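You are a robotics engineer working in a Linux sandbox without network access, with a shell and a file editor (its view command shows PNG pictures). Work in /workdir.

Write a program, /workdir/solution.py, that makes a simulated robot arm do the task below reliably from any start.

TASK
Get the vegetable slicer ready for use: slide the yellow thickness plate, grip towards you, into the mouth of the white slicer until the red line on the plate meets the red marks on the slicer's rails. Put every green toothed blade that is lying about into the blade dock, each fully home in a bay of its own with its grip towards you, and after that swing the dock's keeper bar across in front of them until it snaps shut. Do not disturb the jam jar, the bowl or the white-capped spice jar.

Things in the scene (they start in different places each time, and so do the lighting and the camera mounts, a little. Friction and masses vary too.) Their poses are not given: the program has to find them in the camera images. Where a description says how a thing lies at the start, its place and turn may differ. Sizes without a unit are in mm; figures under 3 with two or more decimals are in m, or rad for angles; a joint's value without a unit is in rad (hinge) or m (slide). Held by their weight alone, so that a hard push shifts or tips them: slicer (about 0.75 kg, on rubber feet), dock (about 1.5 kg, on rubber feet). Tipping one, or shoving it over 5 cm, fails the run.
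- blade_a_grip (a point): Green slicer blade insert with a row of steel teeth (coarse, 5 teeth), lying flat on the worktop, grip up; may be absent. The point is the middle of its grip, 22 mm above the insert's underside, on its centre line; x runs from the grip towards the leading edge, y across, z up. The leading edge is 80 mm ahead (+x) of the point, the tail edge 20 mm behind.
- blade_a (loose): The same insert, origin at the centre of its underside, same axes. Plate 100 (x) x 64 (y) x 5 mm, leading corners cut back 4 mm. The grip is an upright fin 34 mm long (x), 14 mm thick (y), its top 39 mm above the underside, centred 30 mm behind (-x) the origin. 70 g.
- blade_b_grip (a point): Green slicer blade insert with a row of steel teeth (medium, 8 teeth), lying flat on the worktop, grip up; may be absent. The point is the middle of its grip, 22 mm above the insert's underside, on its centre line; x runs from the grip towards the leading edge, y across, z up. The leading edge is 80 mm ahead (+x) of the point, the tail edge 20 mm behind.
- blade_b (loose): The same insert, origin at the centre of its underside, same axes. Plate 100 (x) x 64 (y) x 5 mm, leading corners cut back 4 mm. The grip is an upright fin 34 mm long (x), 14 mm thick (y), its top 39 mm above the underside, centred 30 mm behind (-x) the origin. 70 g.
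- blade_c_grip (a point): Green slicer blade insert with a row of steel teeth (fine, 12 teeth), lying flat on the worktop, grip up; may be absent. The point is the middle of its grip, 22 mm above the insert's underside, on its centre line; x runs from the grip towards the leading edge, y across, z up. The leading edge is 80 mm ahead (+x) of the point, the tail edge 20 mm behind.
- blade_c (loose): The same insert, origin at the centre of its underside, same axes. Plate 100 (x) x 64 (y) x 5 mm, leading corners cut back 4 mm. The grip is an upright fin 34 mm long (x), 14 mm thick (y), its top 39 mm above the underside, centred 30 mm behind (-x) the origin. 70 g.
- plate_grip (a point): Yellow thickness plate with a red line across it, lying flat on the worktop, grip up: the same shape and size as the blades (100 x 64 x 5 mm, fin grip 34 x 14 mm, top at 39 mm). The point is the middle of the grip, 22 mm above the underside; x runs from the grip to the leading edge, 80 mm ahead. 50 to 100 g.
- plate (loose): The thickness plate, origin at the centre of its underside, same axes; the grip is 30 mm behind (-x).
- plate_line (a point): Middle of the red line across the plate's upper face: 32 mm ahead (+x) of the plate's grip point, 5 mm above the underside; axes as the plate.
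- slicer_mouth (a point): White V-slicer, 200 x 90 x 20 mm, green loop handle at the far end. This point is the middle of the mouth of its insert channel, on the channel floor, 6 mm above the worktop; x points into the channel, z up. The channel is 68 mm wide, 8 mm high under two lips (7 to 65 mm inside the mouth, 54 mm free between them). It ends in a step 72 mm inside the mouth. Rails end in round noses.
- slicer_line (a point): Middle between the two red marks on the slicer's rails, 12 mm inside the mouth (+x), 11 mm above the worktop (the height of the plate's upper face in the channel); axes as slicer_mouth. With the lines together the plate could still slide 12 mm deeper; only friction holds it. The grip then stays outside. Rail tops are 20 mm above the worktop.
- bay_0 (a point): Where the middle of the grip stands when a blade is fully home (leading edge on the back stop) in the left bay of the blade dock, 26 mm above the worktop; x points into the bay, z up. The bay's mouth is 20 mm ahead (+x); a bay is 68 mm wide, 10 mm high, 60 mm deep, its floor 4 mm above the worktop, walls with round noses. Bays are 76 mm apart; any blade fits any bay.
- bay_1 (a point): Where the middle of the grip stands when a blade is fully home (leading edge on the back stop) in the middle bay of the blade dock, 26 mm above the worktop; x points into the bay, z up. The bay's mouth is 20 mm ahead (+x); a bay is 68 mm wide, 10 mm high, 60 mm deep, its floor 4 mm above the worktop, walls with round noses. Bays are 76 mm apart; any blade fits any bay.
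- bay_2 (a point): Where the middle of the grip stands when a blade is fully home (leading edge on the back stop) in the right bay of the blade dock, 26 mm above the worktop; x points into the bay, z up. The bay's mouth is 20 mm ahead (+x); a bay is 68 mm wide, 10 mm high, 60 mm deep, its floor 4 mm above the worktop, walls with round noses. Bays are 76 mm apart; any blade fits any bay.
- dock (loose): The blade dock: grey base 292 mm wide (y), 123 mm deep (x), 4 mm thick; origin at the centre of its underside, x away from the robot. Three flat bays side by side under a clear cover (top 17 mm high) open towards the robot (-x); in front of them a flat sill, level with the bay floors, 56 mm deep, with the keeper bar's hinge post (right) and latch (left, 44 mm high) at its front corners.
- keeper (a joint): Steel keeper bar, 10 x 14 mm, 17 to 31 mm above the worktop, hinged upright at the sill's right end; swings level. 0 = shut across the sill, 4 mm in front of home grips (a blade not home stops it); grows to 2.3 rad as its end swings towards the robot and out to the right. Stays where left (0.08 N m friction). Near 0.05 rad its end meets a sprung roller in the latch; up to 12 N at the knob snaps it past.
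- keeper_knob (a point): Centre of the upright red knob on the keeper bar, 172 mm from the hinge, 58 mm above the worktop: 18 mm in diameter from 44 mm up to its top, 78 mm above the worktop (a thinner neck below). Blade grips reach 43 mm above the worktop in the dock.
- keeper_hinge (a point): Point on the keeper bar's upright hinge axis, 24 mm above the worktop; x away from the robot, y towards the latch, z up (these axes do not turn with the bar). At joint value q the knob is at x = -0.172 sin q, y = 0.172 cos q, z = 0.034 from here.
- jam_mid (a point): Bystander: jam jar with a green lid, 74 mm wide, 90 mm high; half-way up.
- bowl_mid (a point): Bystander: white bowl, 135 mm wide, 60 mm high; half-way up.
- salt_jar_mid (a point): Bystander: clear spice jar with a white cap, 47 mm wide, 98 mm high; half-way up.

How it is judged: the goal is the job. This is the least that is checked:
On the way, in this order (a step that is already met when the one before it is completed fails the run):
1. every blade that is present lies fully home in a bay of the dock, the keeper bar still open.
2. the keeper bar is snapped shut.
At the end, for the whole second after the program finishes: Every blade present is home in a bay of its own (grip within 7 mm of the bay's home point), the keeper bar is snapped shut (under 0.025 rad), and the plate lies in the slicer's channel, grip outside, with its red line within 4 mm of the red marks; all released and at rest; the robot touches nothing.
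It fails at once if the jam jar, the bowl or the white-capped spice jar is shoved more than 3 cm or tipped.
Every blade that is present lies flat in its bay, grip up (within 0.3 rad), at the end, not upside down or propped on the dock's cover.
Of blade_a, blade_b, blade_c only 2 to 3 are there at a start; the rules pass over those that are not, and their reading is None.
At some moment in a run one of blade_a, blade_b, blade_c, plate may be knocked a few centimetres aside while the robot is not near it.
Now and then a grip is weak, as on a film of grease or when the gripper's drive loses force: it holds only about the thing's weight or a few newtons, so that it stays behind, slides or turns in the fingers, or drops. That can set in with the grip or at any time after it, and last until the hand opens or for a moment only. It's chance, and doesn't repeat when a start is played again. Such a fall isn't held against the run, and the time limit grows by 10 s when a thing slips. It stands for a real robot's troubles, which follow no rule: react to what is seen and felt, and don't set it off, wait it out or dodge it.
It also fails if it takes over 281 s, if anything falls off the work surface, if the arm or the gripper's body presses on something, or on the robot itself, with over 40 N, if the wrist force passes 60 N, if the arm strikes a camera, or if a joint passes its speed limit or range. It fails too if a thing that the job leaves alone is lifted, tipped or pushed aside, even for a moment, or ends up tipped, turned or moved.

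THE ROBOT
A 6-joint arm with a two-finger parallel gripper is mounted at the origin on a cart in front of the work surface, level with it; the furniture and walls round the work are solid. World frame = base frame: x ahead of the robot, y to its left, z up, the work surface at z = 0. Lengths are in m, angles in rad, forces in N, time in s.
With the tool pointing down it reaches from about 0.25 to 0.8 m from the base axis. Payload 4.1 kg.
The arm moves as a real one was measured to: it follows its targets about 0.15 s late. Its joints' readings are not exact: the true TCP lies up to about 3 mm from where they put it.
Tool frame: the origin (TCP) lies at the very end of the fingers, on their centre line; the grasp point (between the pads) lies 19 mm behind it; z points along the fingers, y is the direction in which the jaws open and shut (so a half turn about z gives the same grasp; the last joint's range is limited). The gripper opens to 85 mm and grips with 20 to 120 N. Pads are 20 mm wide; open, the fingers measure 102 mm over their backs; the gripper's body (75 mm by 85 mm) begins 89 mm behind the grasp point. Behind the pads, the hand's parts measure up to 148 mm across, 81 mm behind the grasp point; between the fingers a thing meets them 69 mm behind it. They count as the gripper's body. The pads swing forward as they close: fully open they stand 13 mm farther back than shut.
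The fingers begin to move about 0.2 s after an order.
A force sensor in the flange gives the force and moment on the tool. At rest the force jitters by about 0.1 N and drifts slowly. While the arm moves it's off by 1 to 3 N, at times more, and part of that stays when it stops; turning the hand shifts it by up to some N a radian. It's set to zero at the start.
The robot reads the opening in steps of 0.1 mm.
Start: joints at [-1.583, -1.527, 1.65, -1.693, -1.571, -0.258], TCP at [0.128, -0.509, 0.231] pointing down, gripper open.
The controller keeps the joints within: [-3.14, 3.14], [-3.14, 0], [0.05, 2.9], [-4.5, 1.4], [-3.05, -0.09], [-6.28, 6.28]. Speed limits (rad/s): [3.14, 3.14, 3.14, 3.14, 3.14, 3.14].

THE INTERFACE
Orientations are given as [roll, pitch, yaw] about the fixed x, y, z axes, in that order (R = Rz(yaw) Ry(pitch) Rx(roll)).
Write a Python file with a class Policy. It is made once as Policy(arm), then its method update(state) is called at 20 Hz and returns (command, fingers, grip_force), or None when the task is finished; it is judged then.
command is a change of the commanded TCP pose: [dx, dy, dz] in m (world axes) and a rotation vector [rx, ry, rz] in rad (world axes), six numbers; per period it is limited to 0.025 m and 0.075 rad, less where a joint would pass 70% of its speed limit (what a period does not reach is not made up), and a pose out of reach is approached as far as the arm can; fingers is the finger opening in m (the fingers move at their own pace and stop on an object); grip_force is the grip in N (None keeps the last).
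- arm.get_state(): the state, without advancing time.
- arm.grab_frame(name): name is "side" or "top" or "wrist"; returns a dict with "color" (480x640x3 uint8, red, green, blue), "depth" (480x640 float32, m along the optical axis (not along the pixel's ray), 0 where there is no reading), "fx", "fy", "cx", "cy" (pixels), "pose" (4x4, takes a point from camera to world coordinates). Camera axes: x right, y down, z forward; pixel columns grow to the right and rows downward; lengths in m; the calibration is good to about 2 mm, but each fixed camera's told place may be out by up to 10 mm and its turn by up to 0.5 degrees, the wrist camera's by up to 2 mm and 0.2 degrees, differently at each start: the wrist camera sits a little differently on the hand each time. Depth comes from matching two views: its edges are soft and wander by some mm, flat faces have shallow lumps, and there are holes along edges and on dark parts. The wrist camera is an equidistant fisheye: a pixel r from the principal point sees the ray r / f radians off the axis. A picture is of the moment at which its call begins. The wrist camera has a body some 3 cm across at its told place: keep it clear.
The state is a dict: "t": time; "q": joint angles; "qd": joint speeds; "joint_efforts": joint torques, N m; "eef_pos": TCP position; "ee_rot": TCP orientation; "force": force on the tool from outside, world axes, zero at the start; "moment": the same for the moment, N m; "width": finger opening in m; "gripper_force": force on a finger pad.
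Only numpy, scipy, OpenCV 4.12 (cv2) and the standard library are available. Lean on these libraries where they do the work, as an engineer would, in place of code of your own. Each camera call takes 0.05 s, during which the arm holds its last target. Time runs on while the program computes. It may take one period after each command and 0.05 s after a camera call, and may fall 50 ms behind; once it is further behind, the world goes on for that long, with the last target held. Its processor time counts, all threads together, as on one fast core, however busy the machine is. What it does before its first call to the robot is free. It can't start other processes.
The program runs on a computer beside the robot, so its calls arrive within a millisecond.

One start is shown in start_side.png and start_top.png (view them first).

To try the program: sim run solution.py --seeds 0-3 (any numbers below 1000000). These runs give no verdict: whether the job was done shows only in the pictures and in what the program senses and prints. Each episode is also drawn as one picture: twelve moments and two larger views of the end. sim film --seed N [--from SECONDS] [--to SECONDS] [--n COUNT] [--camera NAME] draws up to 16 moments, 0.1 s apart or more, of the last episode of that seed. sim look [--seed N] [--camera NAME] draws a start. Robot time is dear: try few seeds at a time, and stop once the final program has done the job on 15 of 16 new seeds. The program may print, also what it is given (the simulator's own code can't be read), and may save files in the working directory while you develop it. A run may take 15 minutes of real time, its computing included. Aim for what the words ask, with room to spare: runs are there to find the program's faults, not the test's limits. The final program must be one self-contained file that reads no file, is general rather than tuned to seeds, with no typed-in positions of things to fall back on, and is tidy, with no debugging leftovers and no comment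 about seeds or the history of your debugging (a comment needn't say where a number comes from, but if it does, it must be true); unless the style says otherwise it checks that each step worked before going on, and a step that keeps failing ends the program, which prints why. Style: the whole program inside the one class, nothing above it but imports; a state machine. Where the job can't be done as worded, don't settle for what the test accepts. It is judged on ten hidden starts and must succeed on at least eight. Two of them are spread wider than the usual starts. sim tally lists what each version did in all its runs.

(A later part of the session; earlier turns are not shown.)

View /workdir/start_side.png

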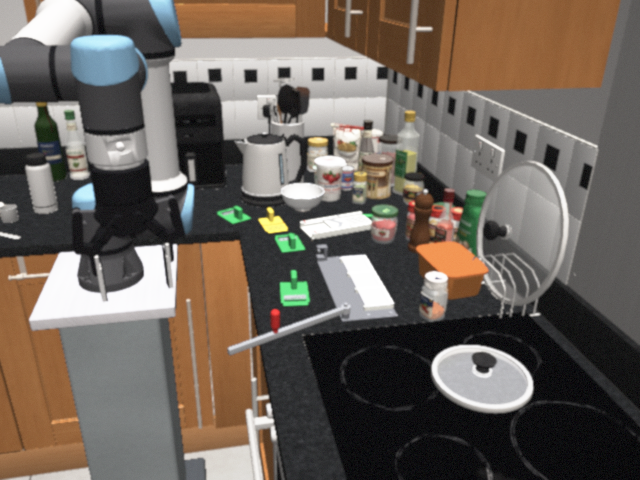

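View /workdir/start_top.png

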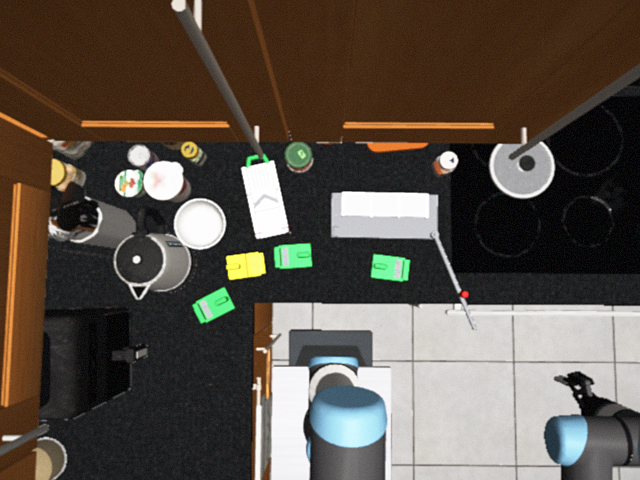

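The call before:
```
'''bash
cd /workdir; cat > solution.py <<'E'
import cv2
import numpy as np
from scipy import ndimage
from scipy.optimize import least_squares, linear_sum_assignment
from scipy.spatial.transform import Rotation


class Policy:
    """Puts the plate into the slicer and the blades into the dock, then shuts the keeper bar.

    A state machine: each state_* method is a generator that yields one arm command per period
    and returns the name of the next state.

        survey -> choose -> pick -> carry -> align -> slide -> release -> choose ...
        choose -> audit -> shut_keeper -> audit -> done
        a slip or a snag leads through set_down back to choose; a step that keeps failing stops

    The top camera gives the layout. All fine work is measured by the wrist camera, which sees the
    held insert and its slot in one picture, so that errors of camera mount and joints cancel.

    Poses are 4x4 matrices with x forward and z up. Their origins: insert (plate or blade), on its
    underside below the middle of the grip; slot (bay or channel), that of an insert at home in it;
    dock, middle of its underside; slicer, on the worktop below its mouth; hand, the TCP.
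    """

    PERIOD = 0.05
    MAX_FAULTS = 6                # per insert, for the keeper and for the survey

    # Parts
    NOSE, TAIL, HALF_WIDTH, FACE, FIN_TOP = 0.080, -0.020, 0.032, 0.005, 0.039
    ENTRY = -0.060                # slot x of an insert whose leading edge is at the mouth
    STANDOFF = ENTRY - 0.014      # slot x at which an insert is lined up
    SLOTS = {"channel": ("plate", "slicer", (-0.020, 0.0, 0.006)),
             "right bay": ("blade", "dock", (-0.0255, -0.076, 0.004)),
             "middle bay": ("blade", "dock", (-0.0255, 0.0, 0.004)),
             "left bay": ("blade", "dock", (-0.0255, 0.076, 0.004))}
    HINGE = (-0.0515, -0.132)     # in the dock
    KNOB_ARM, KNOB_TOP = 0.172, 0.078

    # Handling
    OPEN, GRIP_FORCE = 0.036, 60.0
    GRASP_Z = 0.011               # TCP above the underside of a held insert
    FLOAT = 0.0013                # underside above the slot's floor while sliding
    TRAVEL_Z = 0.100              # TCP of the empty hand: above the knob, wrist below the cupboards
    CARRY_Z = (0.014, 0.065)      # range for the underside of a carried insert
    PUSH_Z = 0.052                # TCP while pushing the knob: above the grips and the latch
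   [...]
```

View /workdir/pics/a.png

View /workdir/pics/b.png

```text
0.62 ['blade', 'blade', 'blade', 'blade', 'plate'] [ 0.343 -0.283  0.075] 1.81
0.6 ['blade', 'blade', 'blade', 'plate'] [ 0.343  -0.2635  0.0723] 1.89
0.59 ['blade', 'blade', 'blade', 'blade', 'plate'] [ 0.3535 -0.3137  0.0676] 1.96
0.6 ['blade', 'blade', 'blade', 'blade', 'plate'] [ 0.3367 -0.3003  0.0711] 1.88
0.59 ['blade', 'blade', 'blade', 'plate'] [ 0.3313 -0.2834  0.0715] 1.74
0.59 ['blade', 'blade', 'blade', 'blade', 'plate'] [ 0.3275 -0.3308  0.0702] 1.94
0.58 ['blade', 'blade', 'blade', 'plate'] [ 0.3454 -0.3171  0.0718] 2.01
0.59 ['blade', 'blade', 'blade', 'plate'] [ 0.3574 -0.3325  0.0716] 1.94
0.59 ['blade', 'blade', 'blade', 'blade', 'blade', 'plate'] [ 0.3295 -0.3185  0.0692] 1.75
0.58 ['blade', 'blade', 'blade', 'blade', 'plate'] [ 0.3701 -0.2715  0.071 ] 1.71
0.59 ['blade', 'blade', 'blade', 'plate'] [ 0.3279 -0.2867  0.0713] 2.03
0.6 ['blade', 'blade', 'blade', 'plate'] [ 0.336  -0.3052  0.0702] 1.84
0.61 ['blade', 'blade', 'blade', 'plate'] [ 0.3407 -0.3192  0.0734] 2.0
0.62 ['blade', 'blade', 'blade', 'blade', 'plate'] [ 0.3772 -0.2863  0.0702] 2.04
0.65 ['blade', 'blade', 'blade', 'blade', 'blade', 'plate'] [ 0.3746 -0.2855  0.0725] 1.87
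0.61 ['blade', 'blade', 'plate'] [ 0.3692 -0.2545  0.0727] 1.87
0.62 ['blade', 'blade', 'blade', 'plate'] [ 0.3302 -0.2743  0.0748] 1.7
0.62 ['blade', 'blade', 'blade', 'blade', 'plate'] [ 0.3482 -0.2923  0.0741] 1.89
0.62 ['blade', 'blade', 'plate'] [ 0.2931 -0.3249  0.0706] 1.93
0.62 ['blade', 'blade', 'blade', 'plate'] [ 0.3265 -0.2741  0.069 ] 1.85
0.62 ['blade', 'blade', 'plate'] [ 0.3342 -0.3317  0.0727] 1.9
0.63 ['blade', 'blade', 'blade', 'plate'] [ 0.3813 -0.3112  0.0699] 2.08
0.62 ['blade', 'blade', 'blade', 'plate'] [ 0.3183 -0.3084  0.0727] 1.7
0.62 ['blade', 'blade', 'plate'] [ 0.3594 -0.2965  0.0752] 1.98
0.63 ['blade', 'blade', 'plate'] [ 0.3641 -0.3145  0.0719] 1.94
0.63 ['blade', 'blade', 'plate'] [ 0.3513 -0.2983  0.0711] 1.9
0.63 ['blade', 'blade', 'plate'] [ 0.3186 -0.2855  0.0673] 1.75
0.62 ['blade', 'blade', 'blade', 'plate'] [ 0.3579 -0.3083  0.0682] 1.83
dock_hi 0.02
   dock [ 0.5663 -0.1358  0.      0.      0.     -0.0794]
   blade [0.4728 0.0724 0.0001 0.     0.     1.7384] [0.4728 0.0747 0.0001 0.0014 0.0017 1.7788] 0.012
   plate [ 0.4147 -0.1347  0.0001  0.      0.     -1.6616] [ 0.4136 -0.135  -0.      0.0011  0.0001 -1.6482] 0.012
dock 0.005
   dock [ 0.5667 -0.1359  0.      0.      0.     -0.0792]
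   blade [0.4743 0.0717 0.0002 0.     0.     1.7784] [ 0.4734  0.075  -0.     -0.0017 -0.0007  1.779 ] 0.013
   plate [ 0.4156 -0.1353  0.      0.      0.     -1.6616] [ 0.4146 -0.1347  0.0004 -0.0127  0.0022 -1.653 ] 0.013
slicer 0.005
   dock [ 0.569  -0.1353  0.      0.      0.     -0.0775]
   slicer [0.5962 0.2094 0.     0.     0.     0.1193]
   blade [0.4772 0.0773 0.     0.     0.     1.7384] [0.4762 0.0756 0.0002 0.0099 0.0034 1.7808] 0.012
   blade [0.4211 0.199  0.     0.     0.     1.7784] None 0.011
   plate [ 0.4179 -0.1315  0.      0.      0.     -1.7416] [ 0.4168 -0.1351  0.0001 -0.0067  0.0018 -1.6519] 0.019
blade 0.005
   slicer [0.5979 0.2103 0.     0.     0.     0.1204]
   blade [0.4769 0.0775 0.0001 0.     0.     1.7784] [0.4774 0.0761 0.0001 0.0007 0.0024 1.7805] 0.013
   blade [0.4164 0.1995 0.0001 0.     0.     1.7784] [ 0.4155  0.2006 -0.     -0.0013 -0.0016  1.7831] 0.01
blade_lo 0.005
   slicer [0.5974 0.2104 0.     0.     0.     0.1213]
   blade [0.4771 0.0785 0.0001 0.     0.     1.7784] [ 0.4771  0.0763  0.0001 -0.0002  0.0024  1.7761] 0.015
   blade [0.4168 0.1994 0.0002 0.     0.     1.9384] [ 0.4156  0.2007  0.0001 -0.0004  0.0026  1.783 ] 0.011
held0 0.005
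   slicer [0.5974 0.2104 0.     0.     0.     0.1208]
   blade [0.4757 0.0785 0.0006 0.     0.     1.7784] [0.4764 0.0761 0.0002 0.0008 0.0043 1.7604] 0.015
   blade [0.4167 0.1993 0.0002 0.     0.     1.9384] [ 0.4156  0.2008  0.      0.0002 -0.0027  1.7835] 0.011
  hand [-0.0093 -0.0014 -0.0088 -0.0006  0.0095 -0.0001]
held1 0.004
   slicer [0.5977 0.2103 0.     0.     0.     0.1202]
   blade [0.4166 0.1993 0.0001 0.     0.     1.7784] [ 0.4156  0.2006  0.     -0.0012  0.0019  1.7838] 0.011
  hand [-0.0094 -0.0014 -0.0089 -0.0022  0.0069 -0.0005]
held2 0.005
   dock [ 0.5666 -0.1359  0.      0.      0.     -0.0795]
  hand [-0.0099 -0.0013 -0.0089  0.0003  0.0071 -0.0007]
held3 0.005
   dock [ 0.569  -0.1351  0.      0.      0.     -0.0776]
   slicer [0.5962 0.2095 0.     0.     0.     0.1189]
   plate [ 0.4182 -0.1214  0.      0.      0.     -1.9816] [ 0.4171 -0.1314  0.0001 -0.0031 -0.0122 -1.6446] 0.014
  hand [-0.0095 -0.0013 -0.0089 -0.0031  0.0094 -0.001 ]
```

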